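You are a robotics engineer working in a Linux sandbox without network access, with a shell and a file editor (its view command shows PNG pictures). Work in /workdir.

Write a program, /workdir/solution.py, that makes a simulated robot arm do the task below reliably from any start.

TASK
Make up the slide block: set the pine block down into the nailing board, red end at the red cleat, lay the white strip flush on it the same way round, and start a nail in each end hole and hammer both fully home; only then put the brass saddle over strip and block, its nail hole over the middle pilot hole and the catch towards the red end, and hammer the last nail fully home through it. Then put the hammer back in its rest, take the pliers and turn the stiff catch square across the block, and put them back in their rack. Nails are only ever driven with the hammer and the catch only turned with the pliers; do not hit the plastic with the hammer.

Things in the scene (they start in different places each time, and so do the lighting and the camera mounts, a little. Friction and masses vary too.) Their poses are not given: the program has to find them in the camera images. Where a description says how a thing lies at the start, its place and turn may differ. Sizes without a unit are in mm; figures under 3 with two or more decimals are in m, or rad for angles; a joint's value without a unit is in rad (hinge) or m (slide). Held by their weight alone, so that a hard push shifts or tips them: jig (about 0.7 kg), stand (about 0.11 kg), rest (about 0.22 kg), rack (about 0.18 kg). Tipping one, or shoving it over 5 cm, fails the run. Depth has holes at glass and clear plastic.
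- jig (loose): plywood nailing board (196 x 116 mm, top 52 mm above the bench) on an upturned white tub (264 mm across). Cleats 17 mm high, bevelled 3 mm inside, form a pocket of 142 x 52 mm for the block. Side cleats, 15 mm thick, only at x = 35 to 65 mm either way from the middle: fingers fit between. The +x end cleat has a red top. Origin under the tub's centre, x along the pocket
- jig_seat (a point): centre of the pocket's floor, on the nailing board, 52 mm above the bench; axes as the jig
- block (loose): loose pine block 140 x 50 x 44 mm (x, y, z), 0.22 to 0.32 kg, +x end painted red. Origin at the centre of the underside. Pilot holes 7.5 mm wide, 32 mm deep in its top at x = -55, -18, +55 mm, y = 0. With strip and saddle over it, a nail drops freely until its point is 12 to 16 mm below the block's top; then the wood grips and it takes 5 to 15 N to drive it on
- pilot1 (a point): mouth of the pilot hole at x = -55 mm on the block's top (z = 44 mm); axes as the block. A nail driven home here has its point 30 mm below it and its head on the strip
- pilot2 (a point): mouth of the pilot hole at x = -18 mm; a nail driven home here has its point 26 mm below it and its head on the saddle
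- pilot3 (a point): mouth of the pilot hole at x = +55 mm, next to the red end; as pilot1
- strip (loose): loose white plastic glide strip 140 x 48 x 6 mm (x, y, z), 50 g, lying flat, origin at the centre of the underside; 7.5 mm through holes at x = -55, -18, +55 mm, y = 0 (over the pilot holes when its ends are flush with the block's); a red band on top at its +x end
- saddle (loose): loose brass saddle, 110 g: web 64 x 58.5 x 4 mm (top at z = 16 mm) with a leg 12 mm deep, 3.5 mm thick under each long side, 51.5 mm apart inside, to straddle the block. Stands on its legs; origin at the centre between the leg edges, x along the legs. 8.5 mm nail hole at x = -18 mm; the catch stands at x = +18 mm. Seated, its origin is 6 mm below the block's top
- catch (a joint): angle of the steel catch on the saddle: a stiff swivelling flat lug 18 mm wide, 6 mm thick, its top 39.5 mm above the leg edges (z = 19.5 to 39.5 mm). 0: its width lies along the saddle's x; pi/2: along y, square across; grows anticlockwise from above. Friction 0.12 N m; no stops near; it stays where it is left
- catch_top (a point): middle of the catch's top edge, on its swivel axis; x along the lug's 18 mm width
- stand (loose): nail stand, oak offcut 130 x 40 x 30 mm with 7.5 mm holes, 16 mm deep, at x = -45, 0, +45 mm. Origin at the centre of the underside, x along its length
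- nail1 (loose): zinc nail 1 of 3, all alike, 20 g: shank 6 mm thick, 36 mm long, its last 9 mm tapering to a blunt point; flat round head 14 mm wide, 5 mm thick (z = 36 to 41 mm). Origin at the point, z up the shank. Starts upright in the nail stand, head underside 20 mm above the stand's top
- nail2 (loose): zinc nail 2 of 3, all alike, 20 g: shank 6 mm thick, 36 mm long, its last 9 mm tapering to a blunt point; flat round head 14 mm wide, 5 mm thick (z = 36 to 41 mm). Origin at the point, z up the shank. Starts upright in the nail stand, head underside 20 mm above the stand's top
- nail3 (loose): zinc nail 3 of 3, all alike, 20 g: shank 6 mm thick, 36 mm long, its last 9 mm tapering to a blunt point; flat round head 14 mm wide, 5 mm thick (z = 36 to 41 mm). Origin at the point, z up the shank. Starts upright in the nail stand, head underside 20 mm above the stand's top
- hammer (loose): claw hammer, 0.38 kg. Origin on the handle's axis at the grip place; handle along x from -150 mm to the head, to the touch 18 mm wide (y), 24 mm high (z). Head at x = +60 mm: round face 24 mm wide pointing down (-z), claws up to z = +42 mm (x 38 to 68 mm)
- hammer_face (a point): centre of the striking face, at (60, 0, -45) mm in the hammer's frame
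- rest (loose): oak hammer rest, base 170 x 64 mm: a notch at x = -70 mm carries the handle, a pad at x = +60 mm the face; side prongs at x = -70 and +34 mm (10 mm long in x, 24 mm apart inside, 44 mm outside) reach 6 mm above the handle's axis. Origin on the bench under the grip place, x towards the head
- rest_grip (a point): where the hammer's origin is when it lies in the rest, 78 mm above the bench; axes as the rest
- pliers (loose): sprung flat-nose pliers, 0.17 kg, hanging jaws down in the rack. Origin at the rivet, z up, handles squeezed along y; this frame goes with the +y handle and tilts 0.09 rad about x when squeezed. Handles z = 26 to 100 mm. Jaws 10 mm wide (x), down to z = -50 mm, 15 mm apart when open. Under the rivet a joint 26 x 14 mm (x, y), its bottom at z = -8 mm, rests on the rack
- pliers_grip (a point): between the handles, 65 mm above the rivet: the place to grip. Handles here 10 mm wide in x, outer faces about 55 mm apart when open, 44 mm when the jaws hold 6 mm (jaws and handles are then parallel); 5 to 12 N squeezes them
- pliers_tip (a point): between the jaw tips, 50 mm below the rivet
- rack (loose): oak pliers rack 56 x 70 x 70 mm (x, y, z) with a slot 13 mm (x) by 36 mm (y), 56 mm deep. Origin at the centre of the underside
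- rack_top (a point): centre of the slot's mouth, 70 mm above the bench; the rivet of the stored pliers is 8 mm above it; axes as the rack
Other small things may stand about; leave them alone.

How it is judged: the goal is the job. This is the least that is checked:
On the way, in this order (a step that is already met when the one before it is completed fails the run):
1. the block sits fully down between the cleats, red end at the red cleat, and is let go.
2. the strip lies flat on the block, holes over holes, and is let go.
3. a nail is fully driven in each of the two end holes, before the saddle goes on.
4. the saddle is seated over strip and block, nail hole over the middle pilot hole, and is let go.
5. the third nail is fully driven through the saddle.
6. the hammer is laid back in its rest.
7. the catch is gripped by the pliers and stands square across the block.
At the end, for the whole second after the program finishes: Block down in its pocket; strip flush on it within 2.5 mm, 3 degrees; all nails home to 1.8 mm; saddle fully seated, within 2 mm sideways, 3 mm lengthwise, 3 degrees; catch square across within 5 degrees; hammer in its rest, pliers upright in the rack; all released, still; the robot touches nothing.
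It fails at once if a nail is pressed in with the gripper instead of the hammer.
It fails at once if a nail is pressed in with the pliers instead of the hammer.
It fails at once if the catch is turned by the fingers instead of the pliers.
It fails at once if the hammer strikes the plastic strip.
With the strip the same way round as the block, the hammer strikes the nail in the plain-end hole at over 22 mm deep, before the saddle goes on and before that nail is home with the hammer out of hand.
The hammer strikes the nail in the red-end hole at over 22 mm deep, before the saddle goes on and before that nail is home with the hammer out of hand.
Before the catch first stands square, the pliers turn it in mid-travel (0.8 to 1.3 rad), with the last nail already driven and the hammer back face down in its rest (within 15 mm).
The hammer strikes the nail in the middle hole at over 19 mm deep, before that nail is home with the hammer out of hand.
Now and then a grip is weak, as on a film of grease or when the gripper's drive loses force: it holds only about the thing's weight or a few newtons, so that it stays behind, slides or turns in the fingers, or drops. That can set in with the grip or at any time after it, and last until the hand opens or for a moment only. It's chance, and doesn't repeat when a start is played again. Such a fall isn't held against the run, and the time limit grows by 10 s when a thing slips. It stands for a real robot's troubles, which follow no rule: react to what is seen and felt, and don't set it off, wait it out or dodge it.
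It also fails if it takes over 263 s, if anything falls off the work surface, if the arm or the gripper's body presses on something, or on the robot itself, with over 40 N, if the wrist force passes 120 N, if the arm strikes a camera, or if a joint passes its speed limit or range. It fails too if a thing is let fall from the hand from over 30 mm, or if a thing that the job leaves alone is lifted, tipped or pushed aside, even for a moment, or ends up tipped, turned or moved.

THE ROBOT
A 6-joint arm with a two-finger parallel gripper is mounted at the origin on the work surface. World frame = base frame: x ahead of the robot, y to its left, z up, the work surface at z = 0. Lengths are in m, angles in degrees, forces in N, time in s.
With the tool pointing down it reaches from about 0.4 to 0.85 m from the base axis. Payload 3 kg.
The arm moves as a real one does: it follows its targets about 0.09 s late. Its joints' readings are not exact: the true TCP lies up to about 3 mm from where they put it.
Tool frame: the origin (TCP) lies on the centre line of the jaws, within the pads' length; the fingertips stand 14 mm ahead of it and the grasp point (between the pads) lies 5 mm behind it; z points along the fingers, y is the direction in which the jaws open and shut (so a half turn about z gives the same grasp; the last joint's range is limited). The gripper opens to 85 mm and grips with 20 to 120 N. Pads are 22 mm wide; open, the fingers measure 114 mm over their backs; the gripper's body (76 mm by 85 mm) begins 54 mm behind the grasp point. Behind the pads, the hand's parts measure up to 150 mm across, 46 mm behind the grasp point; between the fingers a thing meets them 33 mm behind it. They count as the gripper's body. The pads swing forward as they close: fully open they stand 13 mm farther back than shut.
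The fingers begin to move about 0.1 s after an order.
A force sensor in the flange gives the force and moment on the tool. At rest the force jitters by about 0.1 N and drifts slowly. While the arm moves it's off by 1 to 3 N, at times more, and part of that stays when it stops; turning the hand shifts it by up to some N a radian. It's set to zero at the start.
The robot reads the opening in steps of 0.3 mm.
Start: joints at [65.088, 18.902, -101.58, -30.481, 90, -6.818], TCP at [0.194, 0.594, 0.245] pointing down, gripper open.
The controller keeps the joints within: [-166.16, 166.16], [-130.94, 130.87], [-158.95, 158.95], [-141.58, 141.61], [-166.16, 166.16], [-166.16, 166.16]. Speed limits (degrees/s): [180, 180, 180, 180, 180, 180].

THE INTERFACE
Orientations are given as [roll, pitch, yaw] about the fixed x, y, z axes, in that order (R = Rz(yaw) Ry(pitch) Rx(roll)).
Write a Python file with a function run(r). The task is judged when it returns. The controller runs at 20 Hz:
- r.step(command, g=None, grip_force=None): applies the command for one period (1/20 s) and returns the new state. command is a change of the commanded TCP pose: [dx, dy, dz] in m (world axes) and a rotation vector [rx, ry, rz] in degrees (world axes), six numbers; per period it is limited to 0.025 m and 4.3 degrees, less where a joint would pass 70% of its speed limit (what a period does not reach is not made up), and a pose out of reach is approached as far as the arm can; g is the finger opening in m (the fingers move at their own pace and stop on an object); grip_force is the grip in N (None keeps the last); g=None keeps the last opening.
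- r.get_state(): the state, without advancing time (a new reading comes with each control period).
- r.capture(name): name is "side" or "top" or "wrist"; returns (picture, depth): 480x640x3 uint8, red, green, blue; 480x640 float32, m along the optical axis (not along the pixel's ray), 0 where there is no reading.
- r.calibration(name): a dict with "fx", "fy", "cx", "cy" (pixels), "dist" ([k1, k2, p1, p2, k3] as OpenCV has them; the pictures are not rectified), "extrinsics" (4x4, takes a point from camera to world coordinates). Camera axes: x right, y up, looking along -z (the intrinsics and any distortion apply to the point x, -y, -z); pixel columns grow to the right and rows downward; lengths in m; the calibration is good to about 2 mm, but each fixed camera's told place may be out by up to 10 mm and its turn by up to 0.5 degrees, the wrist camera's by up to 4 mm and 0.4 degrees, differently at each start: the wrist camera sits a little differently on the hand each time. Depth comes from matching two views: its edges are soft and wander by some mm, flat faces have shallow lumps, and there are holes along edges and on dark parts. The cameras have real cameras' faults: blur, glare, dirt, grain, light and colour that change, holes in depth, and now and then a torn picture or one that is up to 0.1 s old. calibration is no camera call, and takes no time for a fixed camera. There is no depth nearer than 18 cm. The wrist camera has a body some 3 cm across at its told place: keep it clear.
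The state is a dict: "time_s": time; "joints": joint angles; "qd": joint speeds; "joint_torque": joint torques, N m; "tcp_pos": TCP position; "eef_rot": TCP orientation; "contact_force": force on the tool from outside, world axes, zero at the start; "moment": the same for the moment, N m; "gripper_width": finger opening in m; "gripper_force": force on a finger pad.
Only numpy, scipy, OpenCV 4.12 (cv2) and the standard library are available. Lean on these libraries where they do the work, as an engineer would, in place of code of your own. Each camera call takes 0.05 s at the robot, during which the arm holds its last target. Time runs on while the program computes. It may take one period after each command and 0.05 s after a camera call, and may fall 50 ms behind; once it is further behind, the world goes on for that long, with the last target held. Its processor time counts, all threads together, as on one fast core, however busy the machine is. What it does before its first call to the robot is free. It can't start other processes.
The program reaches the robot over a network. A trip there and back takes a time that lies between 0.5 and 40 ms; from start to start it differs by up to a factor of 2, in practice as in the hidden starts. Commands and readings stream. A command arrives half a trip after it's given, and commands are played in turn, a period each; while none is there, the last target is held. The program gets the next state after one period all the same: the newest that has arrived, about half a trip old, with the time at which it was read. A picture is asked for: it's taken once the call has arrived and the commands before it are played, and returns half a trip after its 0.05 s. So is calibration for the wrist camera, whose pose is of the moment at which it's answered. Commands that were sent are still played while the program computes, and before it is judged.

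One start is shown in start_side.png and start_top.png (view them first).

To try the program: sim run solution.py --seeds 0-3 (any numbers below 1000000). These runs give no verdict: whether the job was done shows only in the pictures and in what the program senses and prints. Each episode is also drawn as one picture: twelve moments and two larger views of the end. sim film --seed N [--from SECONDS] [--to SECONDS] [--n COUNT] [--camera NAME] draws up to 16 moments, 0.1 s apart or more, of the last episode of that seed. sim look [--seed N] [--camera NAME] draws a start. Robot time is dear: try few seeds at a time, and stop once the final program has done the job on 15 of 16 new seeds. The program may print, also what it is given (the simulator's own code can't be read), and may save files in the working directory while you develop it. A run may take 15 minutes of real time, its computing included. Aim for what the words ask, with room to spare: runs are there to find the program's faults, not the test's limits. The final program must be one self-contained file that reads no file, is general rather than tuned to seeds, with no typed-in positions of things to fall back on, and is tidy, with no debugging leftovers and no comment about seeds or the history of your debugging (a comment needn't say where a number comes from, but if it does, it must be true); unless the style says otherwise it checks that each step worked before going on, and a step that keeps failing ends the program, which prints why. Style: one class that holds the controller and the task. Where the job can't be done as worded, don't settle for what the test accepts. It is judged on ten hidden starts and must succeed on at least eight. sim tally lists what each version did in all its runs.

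```bash
cd /workdir; ls -la; sim --help; nproc; python3 --version; which sim
```

View /workdir/start_side.png

View /workdir/start_top.png

```text
total 712
drwxr-xr-x  3 agent agent   4096 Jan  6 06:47 .
drwxr-xr-x 23 root  root    4096 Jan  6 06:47 ..
drwxr-xr-x  2 agent agent   4096 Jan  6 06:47 pics
-rw-r--r--  1 agent agent 369623 Jan  1  1970 start_side.png
-rw-r--r--  1 agent agent 342040 Jan  1  1970 start_top.png
usage: sim [-h] {run,look,film,tally} ...

positional arguments:
  {run,look,film,tally}

options:
  -h, --help            show this help message and exit
4
Python 3.13.15
/bin/sim
```

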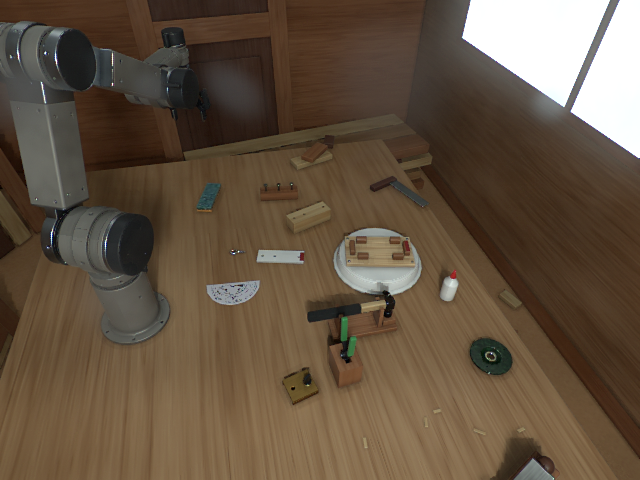

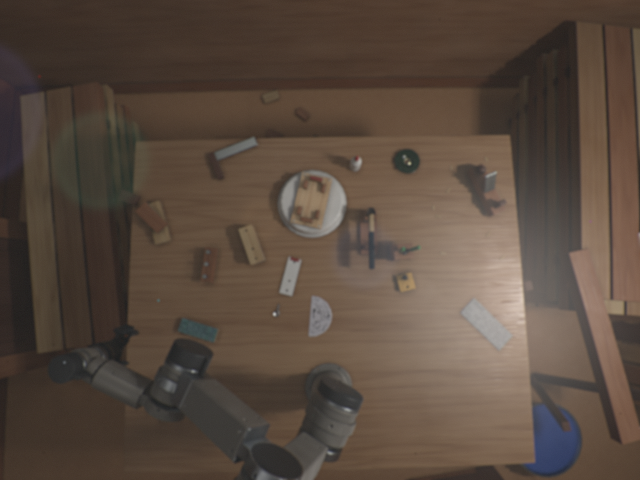

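```bash
cd /workdir; for c in run look film tally; do sim $c --help; done; ls pics; python3 -c "
import numpy, scipy, cv2; print(numpy.__version__, scipy.__version__, cv2.__version__)"; python3 -m pip list 2>/dev/null; free -g
```

```text
usage: sim run [-h] [--seeds SEEDS] [--film] program

positional arguments:
  program

options:
  -h, --help     show this help message and exit
  --seeds SEEDS
  --film
usage: sim look [-h] [--seed SEED] [--camera CAMERA]

options:
  -h, --help       show this help message and exit
  --seed SEED
  --camera CAMERA
usage: sim film [-h] [--seed SEED] [--from START] [--to STOP] [--n N]
                [--camera CAMERA]

options:
  -h, --help       show this help message and exit
  --seed SEED
  --from START
  --to STOP
  --n N
  --camera CAMERA
usage: sim tally [-h] [program]

positional arguments:
  program

options:
  -h, --help  show this help message and exit
2.3.5 1.16.1 4.12.0
               total        used        free      shared  buff/cache   available
Mem:               7           0           6           0           0           7
Swap:              0           0           0
```

```bash
cd /workdir; for s in 1 2 3 4 5 6; do sim look --seed $s --camera side; sim look --seed $s --camera top; done; sim look --seed 1 --camera wrist; ls pics
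```

```text
picture: /workdir/pics/look_1.png
picture: /workdir/pics/look_2.png
picture: /workdir/pics/look_3.png
picture: /workdir/pics/look_4.png
picture: /workdir/pics/look_5.png
picture: /workdir/pics/look_6.png
picture: /workdir/pics/look_7.png
picture: /workdir/pics/look_8.png
picture: /workdir/pics/look_9.png
picture: /workdir/pics/look_10.png
picture: /workdir/pics/look_11.png
picture: /workdir/pics/look_12.png
picture: /workdir/pics/look_13.png
look_1.png
look_10.png
look_11.png
look_12.png
look_13.png
look_2.png
look_3.png
look_4.png
look_5.png
look_6.png
look_7.png
look_8.png
look_9.png
```

```bash
cd /workdir; python3 -c "
import cv2,numpy as np
for o,n in ((1,'side'),(2,'top')):
    im=[cv2.imread(f'pics/look_{o+2*i}.png') for i in range(6)]
    print(im[0].shape)
    cv2.imwrite(f'/tmp/{n}.png',np.vstack([np.hstack(im[:3]),np.hstack(im[3:])]))
"
```

View /tmp/side.png

View /tmp/top.png

View /workdir/pics/look_13.png

```text
(480, 640, 3)
(480, 640, 3)
```

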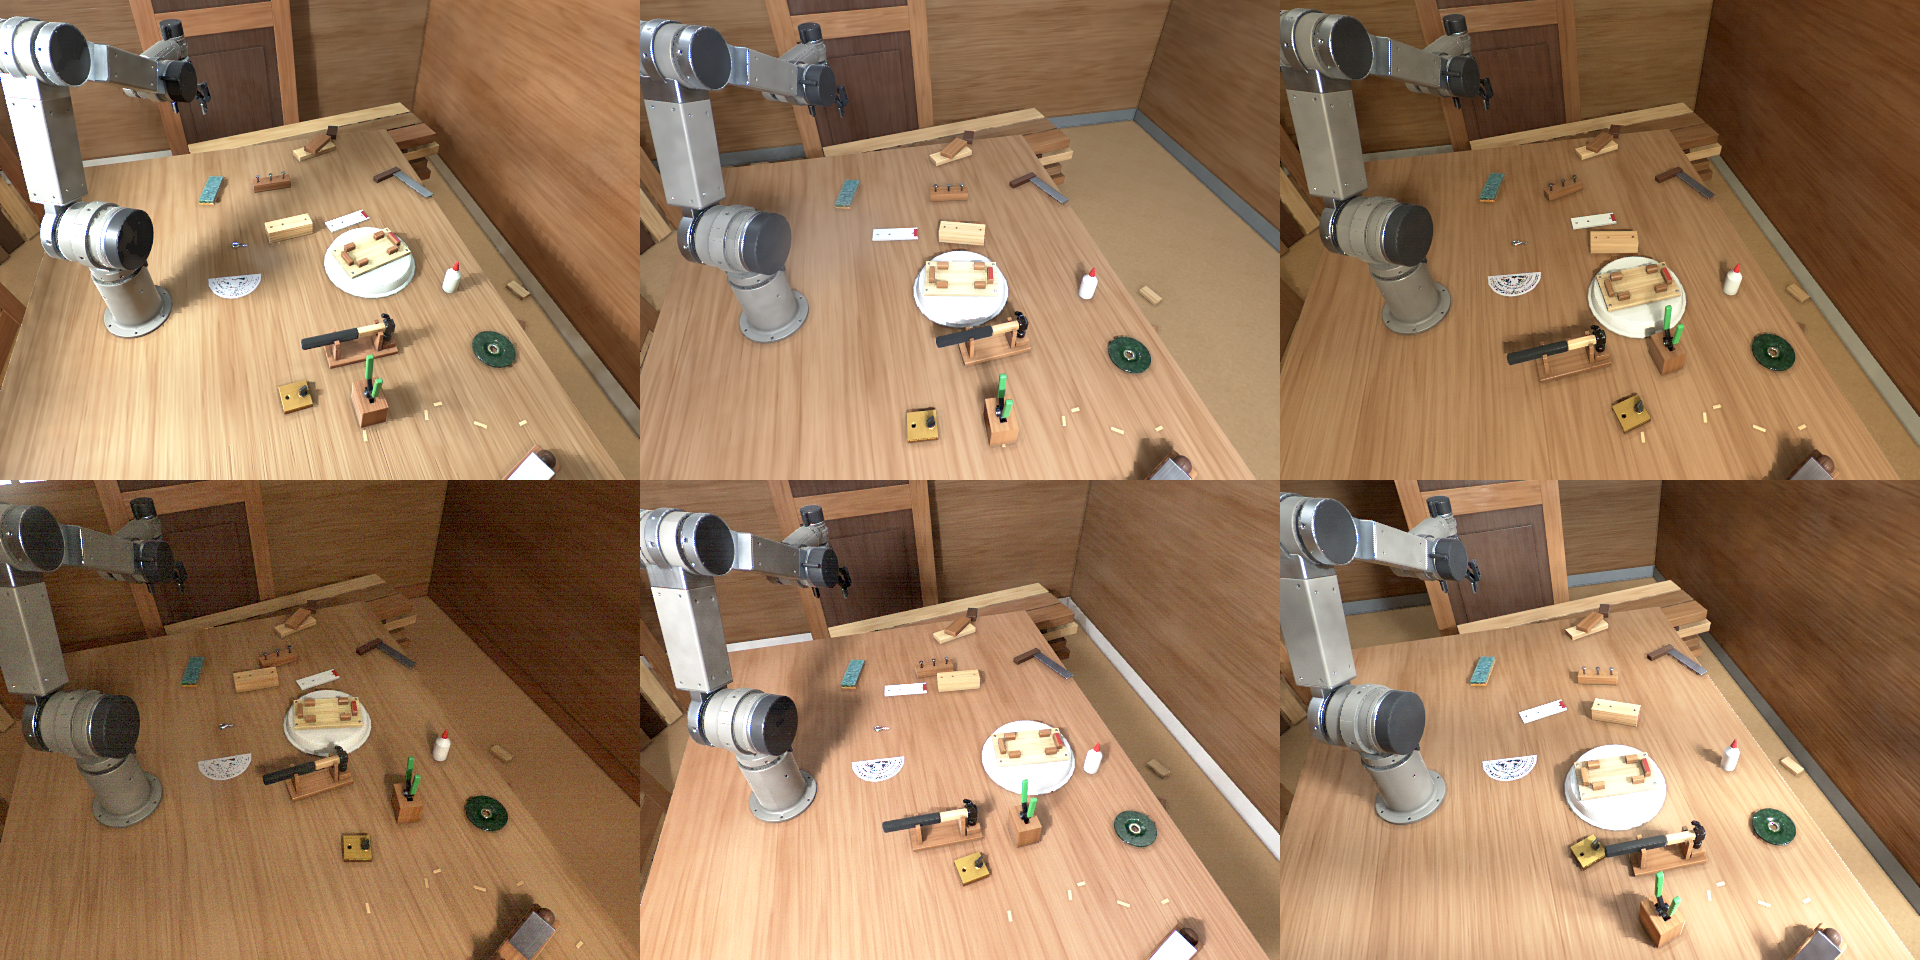

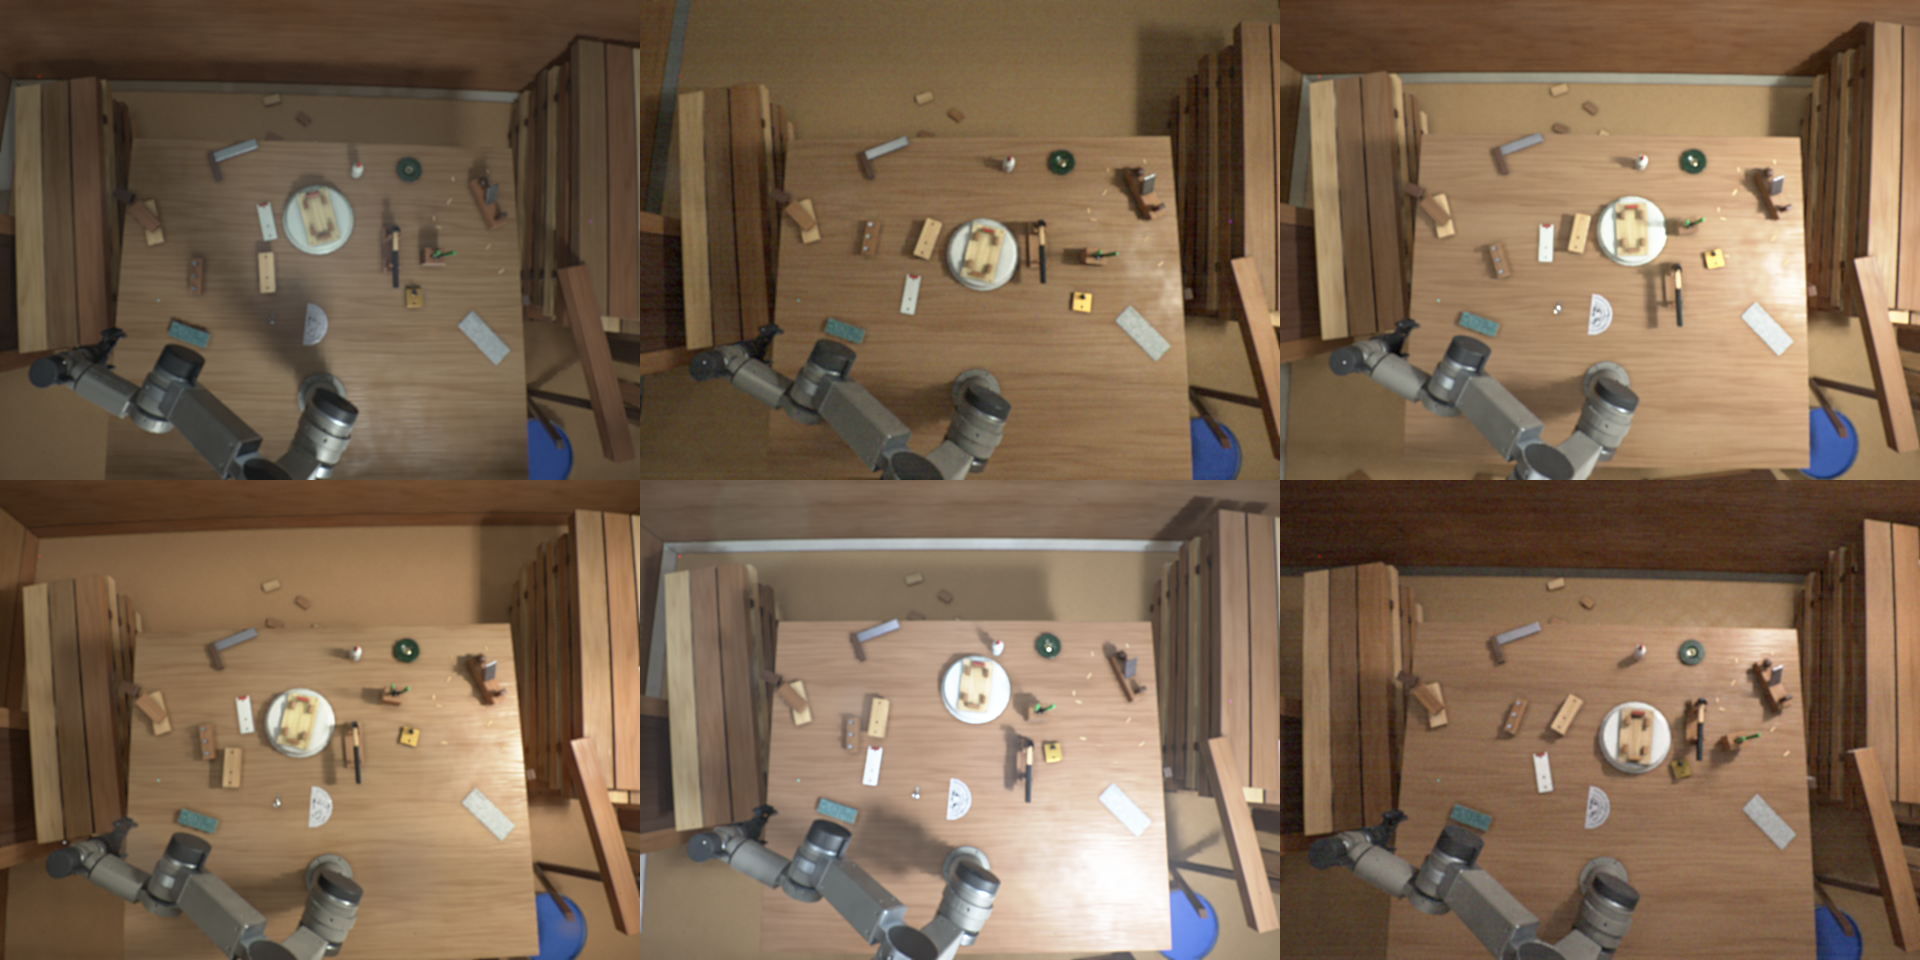

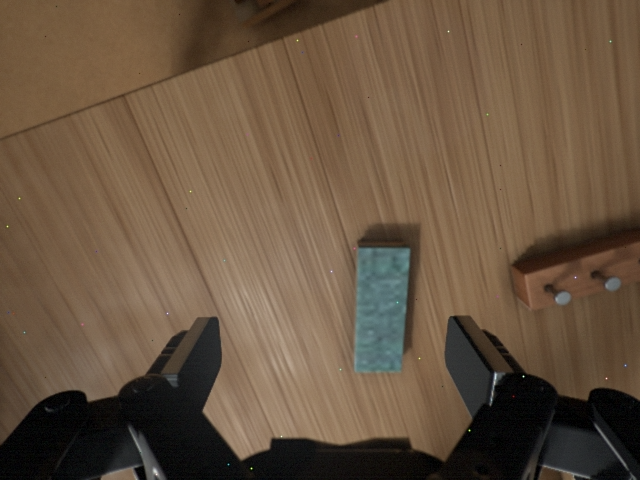

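```bash
mkdir -p /workdir/dev /workdir/data; cd /workdir; cat > dev/probe1.py <<'E'
import numpy as np, pickle, time, os
from scipy.spatial.transform import Rotation as Ro
def run(r):
    np.set_printoptions(precision=4,suppress=True)
    s=r.get_state(); print(s)
    D={'shots':[],'log':[]}
    def shot(n):
        c=r.calibration(n); im,d=r.capture(n)
        D['shots'].append((n,im,d,c,r.get_state()))
        return c
    for n in ('side','top','wrist'): print(n,shot(n))
    p=np.array(s['tcp_pos']); R=Ro.from_euler('xyz',s['eef_rot'],degrees=True)
    def go(p1,yaw,v=0.3,g=None):
        nonlocal p,R
        R1=Ro.from_euler('xyz',[180,0,yaw],degrees=True)
        dp=np.array(p1)-p; dr=(R1*R.inv()).as_rotvec(degrees=True)
        n=int(max(np.linalg.norm(dp)/v*1.5,np.linalg.norm(dr)/50*1.5,0.3)*20)
        u=np.linspace(0,1,n+1); u=np.diff(3*u**2-2*u**3)
        for k in u:
            c=np.r_[dp*k,dr*k]; s=r.step(c,g); D['log'].append((c,s))
        for k in range(8):
            s=r.step(np.zeros(6),g); D['log'].append((np.zeros(6),s))
        p=np.array(p1);R=R1
        print(p1,yaw,s['time_s'],np.array(s['tcp_pos']),np.array(s['eef_rot']),np.array(s['joints']),np.array(s['contact_force']))
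    y0=s['eef_rot'][2]
    yaw=0 if abs(y0)<90 else 180
    for q in ([0.5,0.35,0.3],[0.55,0.15,0.3],[0.55,-0.05,0.3],[0.5,-0.3,0.3]):
        go(q,yaw); shot('wrist')
    go([0.55,0,0.2],yaw); shot('wrist')
    go([0.55,0,0.2],yaw,g=0.0); go([0.55,0,0.2],yaw,g=0.0); shot('wrist')
    pickle.dump(D,open(f'data/probe1_{int(time.time()*1000)%100000000}.pkl','wb'))
E
time sim run dev/probe1.py --seeds 1; ls data
```

```text
seed 1: ran (12.64 s)
  peaks (forces smoothed over 0.04 s; joint_speed as a share of its limit): {'wrist_N': 1.5, 'joint_speed': 0.17}
  printed:
    {'time_s': 0.0, 'joints': array([  65.0873,   18.9304, -101.6012,  -30.4637,   90.0007,   -6.8174]), 'qd': array([-0.0144,  0.0133, -0.0899, -0.0434,  0.0327,  0.0409]), 'joint_torque': array([  0.0145, -49.3885,  28.0704,  -5.6462,   0.0124,   0.0125]), 'tcp_pos': array([0.194 , 0.5939, 0.2447]), 'eef_rot': array([-179.9913,    0.0674,   71.9047]), 'contact_force': array([0., 0., 0.]), 'moment': array([0.0122, 0.0082, 0.0046]), 'gripper_force': 0.0, 'gripper_width': 0.08549999999999999}
    side {'fx': 428.545, 'fy': 428.545, 'cx': 320.6, 'cy': 241.545, 'dist': array([0., 0., 0., 0., 0.]), 'extrinsics': array([[ 0.9726,  0.1668, -0.162 ,  0.3137],
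           [-0.2324,  0.6762, -0.6991, -0.7839],
           [-0.007 ,  0.7176,  0.6965,  0.9134],
           [ 0.    ,  0.    ,  0.    ,  1.    ]])}
    top {'fx': 334.8571428571429, 'fy': 334.8571428571429, 'cx': 323.5, 'cy': 248.64285714285714, 'dist': array([-0.0303,  0.    ,  0.    ,  0.    ,  0.    ]), 'extrinsics': array([[ 0.0144,  0.9918, -0.1267,  0.3679],
           [-0.9996,  0.0172,  0.0213,  0.0374],
           [ 0.0233,  0.1263,  0.9917,  1.2342],
           [ 0.    ,  0.    ,  0.    ,  1.    ]])}
    wrist {'fx': 386.78, 'fy': 386.3, 'cx': 323.41, 'cy': 243.35, 'dist': array([-0.0549,  0.065 ,  0.0004,  0.0004, -0.0209]), 'extrinsics': array([[ 0.9505,  0.2967,  0.0925,  0.2107],
           [-0.3107,  0.9077,  0.2819,  0.6692],
           [-0.0003, -0.2967,  0.955 ,  0.3722],
           [ 0.    ,  0.    ,  0.    ,  1.    ]])}
    [0.5, 0.35, 0.3] 0 2.8 [0.5    0.3502 0.3006] [-179.9735   -0.0486   -0.019 ] [ 28.022   12.8771 -98.5614 -21.4938  90.0005  28.041 ] [-7.4246  0.6544 -0.3542]
    [0.55, 0.15, 0.3] 0 4.3083 [0.5501 0.1501 0.3003] [-179.998    -0.0024   -0.0443] [   7.7846    6.8187 -105.91    -22.7313   90.0017    7.8289] [-6.939   0.5424 -0.5564]
    [0.55, -0.05, 0.3] 0 5.8167 [ 0.5494 -0.0498  0.3007] [179.9834  -0.0803  -0.0041] [ -12.9064    3.9052 -109.1619  -23.149    90.0017  -12.9023] [-6.9875  0.2805 -0.0649]
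    [0.5, -0.3, 0.3] 0 7.575 [ 0.5    -0.3001  0.3008] [179.9331  -0.0856  -0.0062] [ -38.2807    8.7293 -103.6704  -22.5083   90.0005  -38.2744] [-7.03    0.3179  0.3477]
    [0.55, 0, 0.2] 0 9.6917 [0.5502 0.0001 0.2008] [179.9904  -0.0883  -0.002 ] [  -7.7412   13.1565 -119.8028  -43.0481   90.0024   -7.7392] [-6.3917  0.0219  0.3291]
    [0.55, 0, 0.2] 0 10.5083 [0.5501 0.0001 0.2006] [179.9902  -0.0701  -0.0103] [  -7.7422   13.178  -119.8126  -43.0613   89.9998   -7.7319] [-6.6497 -0.0749  0.4733]
    [0.55, 0, 0.2] 0 11.2083 [0.5501 0.0001 0.2006] [179.9903  -0.0662  -0.0048] [  -7.7371   13.1811 -119.8114  -43.0593   89.9993   -7.7323] [-6.8371 -0.2208  0.5354]
seed 1 drawn, picture: /workdir/pics/film_1_1.png
1 run
probe1_18192788.pkl

real	0m27.975s
user	0m0.051s
sys	0m0.008s
```

```bash
cd /workdir; cat > dev/v1.py <<'E'
import pickle,glob,cv2,numpy as np
from scipy.spatial.transform import Rotation as Ro
np.set_printoptions(precision=4,suppress=True,linewidth=160)
D=pickle.load(open(glob.glob('data/probe1*')[0],'rb'))
ims=[];hs=[]
for n,im,d,c,s in D['shots']:
    u,v=np.meshgrid(np.arange(640),np.arange(480))
    K=np.array([[c['fx'],0,c['cx']],[0,c['fy'],c['cy']],[0,0,1]])
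    x=cv2.undistortPoints(np.stack([u,v],-1).reshape(-1,1,2).astype(np.float32),K,c['dist']).reshape(480,640,2)
    P=np.stack([x[...,0]*d,-x[...,1]*d,-d],-1)@c['extrinsics'][:3,:3].T+c['extrinsics'][:3,3]
    h=cv2.applyColorMap(np.clip((P[...,2]+0.01)/0.12*255,0,255).astype(np.uint8),cv2.COLORMAP_TURBO); h[d==0]=0
    ims.append(np.hstack([im[...,::-1],h]))
    if n=='wrist':
        T=np.eye(4);T[:3,:3]=Ro.from_euler('xyz',s['eef_rot'],degrees=True).as_matrix();T[:3,3]=s['tcp_pos']
        print(np.linalg.inv(T)@c['extrinsics'])
cv2.imwrite('/tmp/a.png',np.vstack(ims[:3]));cv2.imwrite('/tmp/b.png',np.vstack(ims[3:6]));cv2.imwrite('/tmp/c.png',np.vstack(ims[6:]))
for c,s in D['log'][-70:]: print(round(s['time_s'],3),c[:3],s['tcp_pos'],s['contact_force'],s['moment'],s['gripper_width'],s['gripper_force'])
E
python3 dev/v1.py
```

View /tmp/a.png

View /tmp/b.png

View /tmp/c.png

```text
[[-0.0001  0.9553  0.2955  0.0766]
 [ 1.      0.0001  0.0002 -0.0076]
 [ 0.0001  0.2955 -0.9553 -0.1276]
 [ 0.      0.      0.      1.    ]]
[[-0.0001  0.9553  0.2956  0.0766]
 [ 1.      0.0001  0.0001 -0.0076]
 [ 0.0001  0.2956 -0.9553 -0.1275]
 [ 0.      0.      0.      1.    ]]
[[-0.0003  0.9552  0.296   0.0767]
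 [ 1.      0.0002  0.0002 -0.0076]
 [ 0.0001  0.296  -0.9552 -0.1274]
 [ 0.      0.      0.      1.    ]]
[[-0.0001  0.9553  0.2955  0.0764]
 [ 1.      0.0001  0.0002 -0.0076]
 [ 0.0001  0.2955 -0.9553 -0.1276]
 [ 0.      0.      0.      1.    ]]
[[-0.0001  0.9554  0.2954  0.0766]
 [ 1.      0.0001  0.     -0.0076]
 [-0.      0.2954 -0.9554 -0.1276]
 [ 0.      0.      0.      1.    ]]
[[-0.0001  0.9553  0.2955  0.0766]
 [ 1.      0.0001  0.0002 -0.0076]
 [ 0.0001  0.2955 -0.9553 -0.1276]
 [ 0.      0.      0.      1.    ]]
[[-0.0001  0.9553  0.2956  0.0766]
 [ 1.      0.      0.0002 -0.0076]
 [ 0.0002  0.2956 -0.9553 -0.1276]
 [ 0.      0.      0.      1.    ]]
7.525 [0. 0. 0.] [ 0.5    -0.3002  0.3008] [-7.2395  0.4944  0.083 ] [ 0.001   0.0276 -0.0246] 0.08549999999999999 0.0
7.575 [0. 0. 0.] [ 0.5    -0.3001  0.3008] [-7.03    0.3179  0.3477] [ 0.0028  0.0284 -0.0172] 0.08549999999999999 0.0
7.742 [ 0.0001  0.0009 -0.0003] [ 0.5    -0.3001  0.3007] [-6.8286  0.3367  0.5114] [ 0.0027  0.0347 -0.0216] 0.08549999999999999 0.0
7.792 [ 0.0004  0.0025 -0.0008] [ 0.5    -0.3001  0.3007] [-6.9718  0.2195  0.329 ] [ 0.0033  0.0308 -0.022 ] 0.08549999999999999 0.0
7.842 [ 0.0007  0.004  -0.0013] [ 0.5    -0.3001  0.3007] [-6.9148  0.4914  0.3834] [-0.0094  0.0195 -0.0248] 0.08549999999999999 0.0
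7.892 [ 0.0009  0.0055 -0.0018] [ 0.5    -0.2999  0.3006] [-7.3139 -0.8974  0.407 ] [-0.0635  0.0611 -0.0338] 0.08549999999999999 0.0
7.942 [ 0.0011  0.0068 -0.0023] [ 0.5002 -0.2971  0.2986] [-6.2805 -1.3139  1.6691] [-0.0629  0.0357 -0.038 ] 0.08549999999999999 0.0
7.992 [ 0.0013  0.008  -0.0027] [ 0.5008 -0.2921  0.295 ] [-6.7898 -0.6142  0.8865] [-0.0543  0.0291 -0.0276] 0.08549999999999999 0.0
8.042 [ 0.0015  0.0091 -0.003 ] [ 0.502  -0.2853  0.2923] [-7.7072 -0.7367 -0.2019] [-0.0348  0.0209 -0.0324] 0.08549999999999999 0.0
8.092 [ 0.0017  0.0101 -0.0034] [ 0.5035 -0.2772  0.2899] [-7.0367 -0.5237  0.3664] [-0.0471  0.0207 -0.0389] 0.08549999999999999 0.0
8.142 [ 0.0018  0.011  -0.0037] [ 0.5052 -0.2679  0.2873] [-6.4821  0.1241  0.8299] [-0.0204  0.0469 -0.0045] 0.08549999999999999 0.0
8.192 [ 0.002   0.0117 -0.0039] [ 0.507  -0.2577  0.2843] [-6.8583  0.778  -0.4824] [-0.0142  0.0345 -0.0235] 0.08549999999999999 0.0
8.242 [ 0.0021  0.0124 -0.0041] [ 0.5089 -0.2469  0.2809] [-7.5758  0.0832 -0.3053] [-0.0121  0.0385 -0.0343] 0.08549999999999999 0.0
8.292 [ 0.0022  0.0129 -0.0043] [ 0.5108 -0.2353  0.2771] [-7.6983 -0.1517  1.336 ] [-0.029   0.0166 -0.0476] 0.08549999999999999 0.0
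8.342 [ 0.0022  0.0134 -0.0045] [ 0.5129 -0.2231  0.2731] [-6.8264 -1.2176 -0.251 ] [-0.0117  0.033  -0.0515] 0.08549999999999999 0.0
8.392 [ 0.0023  0.0137 -0.0046] [ 0.5151 -0.2104  0.2689] [-6.9224 -0.4295  0.3844] [ 0.0014  0.0491 -0.035 ] 0.08549999999999999 0.0
8.442 [ 0.0023  0.0139 -0.0046] [ 0.5173 -0.1972  0.2645] [-7.0489 -0.0702 -0.3141] [-0.0068  0.0511 -0.0259] 0.08549999999999999 0.0
8.492 [ 0.0023  0.014  -0.0047] [ 0.5196 -0.1836  0.2601] [-6.1392 -0.0416 -0.8353] [-0.0201  0.0386 -0.0319] 0.08549999999999999 0.0
8.542 [ 0.0023  0.014  -0.0047] [ 0.5219 -0.1698  0.2562] [-6.9682  0.3102 -0.9181] [-0.0146  0.024  -0.0348] 0.08549999999999999 0.0
8.592 [ 0.0023  0.0139 -0.0046] [ 0.5243 -0.1558  0.253 ] [-7.0485  0.7689 -0.5365] [-0.005   0.0233 -0.0291] 0.08549999999999999 0.0
8.642 [ 0.0023  0.0137 -0.0046] [ 0.5269 -0.1418  0.25  ] [-7.4672 -0.2435  0.2643] [-0.0079  0.0385 -0.0577] 0.08549999999999999 0.0
8.692 [ 0.0022  0.0134 -0.0045] [ 0.5294 -0.1279  0.2461] [-7.1836 -0.0656 -0.6603] [ 0.0044  0.0268 -0.0497] 0.08549999999999999 0.0
8.742 [ 0.0022  0.0129 -0.0043] [ 0.5317 -0.1141  0.2417] [-6.4332 -0.5178 -0.4986] [ 0.0002  0.0399 -0.0309] 0.08549999999999999 0.0
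8.792 [ 0.0021  0.0124 -0.0041] [ 0.5339 -0.1007  0.2372] [-6.3895 -0.0341 -0.2164] [ 0.0065  0.0359 -0.0334] 0.08549999999999999 0.0
8.842 [ 0.002   0.0117 -0.0039] [ 0.5362 -0.0876  0.2329] [-6.1941 -0.9353  0.6352] [ 0.0162  0.0219 -0.0173] 0.08549999999999999 0.0
8.892 [ 0.0018  0.011  -0.0037] [ 0.5383 -0.075   0.2287] [-7.3421 -0.5226 -0.6227] [ 0.0014  0.0258 -0.028 ] 0.08549999999999999 0.0
8.942 [ 0.0017  0.0101 -0.0034] [ 0.5403 -0.0631  0.2247] [-7.534   0.2244 -1.0343] [ 0.0181  0.0376 -0.0346] 0.08549999999999999 0.0
8.992 [ 0.0015  0.0091 -0.003 ] [ 0.5422 -0.0519  0.221 ] [-6.7231 -0.0302 -0.3818] [ 0.0254  0.0303 -0.0215] 0.08549999999999999 0.0
9.042 [ 0.0013  0.008  -0.0027] [ 0.544  -0.0415  0.2175] [-6.2528 -0.036  -0.7774] [ 0.026   0.0442 -0.0412] 0.08549999999999999 0.0
9.092 [ 0.0011  0.0068 -0.0023] [ 0.5456 -0.0321  0.2144] [-6.9883 -0.0555 -0.6151] [ 0.0133  0.0261 -0.0519] 0.08549999999999999 0.0
9.142 [ 0.0009  0.0055 -0.0018] [ 0.547  -0.0236  0.2115] [-6.7779  0.6128  0.6023] [ 0.0267  0.0298 -0.0436] 0.08549999999999999 0.0
9.192 [ 0.0007  0.004  -0.0013] [ 0.5481 -0.0162  0.209 ] [-6.4272  0.3878  0.9611] [ 0.0114  0.038  -0.0226] 0.08549999999999999 0.0
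9.242 [ 0.0004  0.0025 -0.0008] [ 0.5491 -0.0101  0.2065] [-6.2995  0.8069  0.0499] [ 0.05    0.026  -0.0183] 0.08549999999999999 0.0
9.292 [ 0.0001  0.0009 -0.0003] [ 0.5497 -0.0054  0.2044] [-6.6922  1.776  -0.0376] [ 0.0487  0.0298 -0.0201] 0.08549999999999999 0.0
9.342 [0. 0. 0.] [ 0.55   -0.0023  0.2029] [-7.0512  0.2981  0.0647] [ 0.0358  0.0266 -0.0175] 0.08549999999999999 0.0
9.392 [0. 0. 0.] [ 0.5502 -0.0007  0.202 ] [-7.0611  0.2711 -0.426 ] [ 0.043   0.0334 -0.042 ] 0.08549999999999999 0.0
9.442 [0. 0. 0.] [ 0.5502 -0.0001  0.2015] [-7.0261 -0.1633  0.028 ] [-0.0143  0.0394 -0.0218] 0.08549999999999999 0.0
9.492 [0. 0. 0.] [0.5503 0.0001 0.2013] [-6.6948 -0.1229 -0.1346] [ 0.0108  0.0396 -0.0359] 0.08549999999999999 0.0
9.542 [0. 0. 0.] [0.5502 0.0001 0.2011] [-6.5975 -0.0964  0.0209] [-0.017   0.0315 -0.0269] 0.08549999999999999 0.0
9.592 [0. 0. 0.] [0.5502 0.0001 0.201 ] [-6.7042 -0.1137  0.2715] [-0.0114  0.0261 -0.0266] 0.08549999999999999 0.0
9.642 [0. 0. 0.] [0.5502 0.0001 0.2009] [-6.5609 -0.2594  0.2359] [-0.0076  0.0443 -0.0307] 0.08549999999999999 0.0
9.692 [0. 0. 0.] [0.5502 0.0001 0.2008] [-6.3917  0.0219  0.3291] [ 0.0031  0.0576 -0.0307] 0.08549999999999999 0.0
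9.858 [0. 0. 0.] [0.5501 0.0001 0.2007] [-6.8894 -0.0127  0.4091] [-0.0114  0.0229 -0.036 ] 0.08549999999999999 0.0
9.908 [0. 0. 0.] [0.5501 0.0001 0.2006] [-6.8869 -0.2351  0.4135] [-0.0011  0.0256 -0.0324] 0.08549999999999999 0.0
9.958 [0. 0. 0.] [0.5501 0.0001 0.2007] [-6.9028 -0.1764  0.3779] [-0.0114  0.031  -0.0387] 0.084075 0.0
10.008 [0. 0. 0.] [0.5501 0.0001 0.2006] [-6.8827 -0.1212  0.2582] [-0.0047  0.0235 -0.026 ] 0.077805 0.0
10.058 [0. 0. 0.] [0.5501 0.0001 0.2006] [-6.9585 -0.115   0.3084] [ 0.0071  0.0478 -0.0361] 0.070965 0.0
10.108 [0. 0. 0.] [0.5501 0.0001 0.2006] [-7.2138 -0.0479  0.6918] [-0.0016  0.0337 -0.0513] 0.06384 0.0
10.158 [0. 0. 0.] [0.5501 0.0001 0.2006] [-6.8108 -0.3524  0.3425] [ 0.0001  0.0391 -0.0564] 0.056714999999999995 0.0
10.208 [0. 0. 0.] [0.5501 0.0001 0.2006] [-6.9424  0.0131  0.5063] [-0.0005  0.0257 -0.034 ] 0.04902 0.0
10.258 [0. 0. 0.] [0.5501 0.0001 0.2006] [-6.7557  0.0719  0.2264] [-0.0118  0.0415 -0.0429] 0.041325 0.0
10.308 [0. 0. 0.] [0.5501 0.0001 0.2006] [-7.0226 -0.037   0.2896] [ 0.0044  0.0207 -0.0128] 0.03363 0.0
10.358 [0. 0. 0.] [0.5501 0.0001 0.2006] [-6.955  -0.0476  0.3097] [-0.0036  0.0306 -0.0305] 0.02565 0.0
10.408 [0. 0. 0.] [0.5501 0.0001 0.2006] [-6.8308  0.0461  0.5136] [-0.0106  0.0494 -0.0278] 0.017669999999999998 0.0
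10.458 [0. 0. 0.] [0.5501 0.0001 0.2006] [-6.932   0.0192  0.2632] [-0.0022  0.0246 -0.0343] 0.009689999999999999 0.0
10.508 [0. 0. 0.] [0.5501 0.0001 0.2006] [-6.6497 -0.0749  0.4733] [-0.004   0.0278 -0.028 ] 0.001995 0.0
10.558 [0. 0. 0.] [0.5501 0.0001 0.2005] [-6.7611 -0.1446  0.2877] [-0.0065  0.0366 -0.0148] 0.0 0.0
10.608 [0. 0. 0.] [0.5501 0.0001 0.2006] [-6.8384 -0.0152  0.3724] [-0.0167  0.0223 -0.0356] 0.0 0.0
10.658 [0. 0. 0.] [0.5501 0.0001 0.2006] [-6.836   0.0646  0.5976] [ 0.0088  0.0379 -0.0292] 0.0 0.0
10.708 [0. 0. 0.] [0.5501 0.0001 0.2006] [-6.6674 -0.0648  0.2941] [-0.0231  0.0298 -0.0298] 0.0 0.0
10.758 [0. 0. 0.] [0.5501 0.0001 0.2006] [-7.0749 -0.1715  0.3035] [-0.008   0.0255 -0.0315] 0.0 0.0
10.808 [0. 0. 0.] [0.5501 0.0001 0.2006] [-6.9997 -0.2424  0.3403] [ 0.0035  0.0326 -0.0384] 0.0 0.0
10.858 [0. 0. 0.] [0.5501 0.0001 0.2006] [-6.6441 -0.0998  0.3927] [-0.0116  0.0278 -0.0265] 0.0 0.0
10.908 [0. 0. 0.] [0.5501 0.0001 0.2006] [-6.6738 -0.1578  0.3535] [-0.0182  0.0465 -0.0334] 0.0 0.0
10.958 [0. 0. 0.] [0.5501 0.0001 0.2006] [-6.5894  0.1466  0.4233] [-0.0094  0.0314 -0.023 ] 0.0 0.0
11.008 [0. 0. 0.] [0.5501 0.0001 0.2006] [-6.9565 -0.2268  0.2571] [-0.0092  0.0217 -0.0399] 0.0 0.0
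11.058 [0. 0. 0.] [0.5501 0.0001 0.2006] [-6.7971 -0.1751  0.3138] [ 0.0084  0.0254 -0.0343] 0.0 0.0
11.108 [0. 0. 0.] [0.5501 0.0001 0.2006] [-6.6522  0.0154  0.5095] [-0.004   0.0196 -0.0282] 0.0 0.0
11.158 [0. 0. 0.] [0.5501 0.0001 0.2006] [-6.7158 -0.0298  0.1445] [-0.0022  0.0259 -0.0417] 0.0 0.0
11.208 [0. 0. 0.] [0.5501 0.0001 0.2006] [-6.8371 -0.2208  0.5354] [-0.0127  0.029  -0.0352] 0.0 0.0
```

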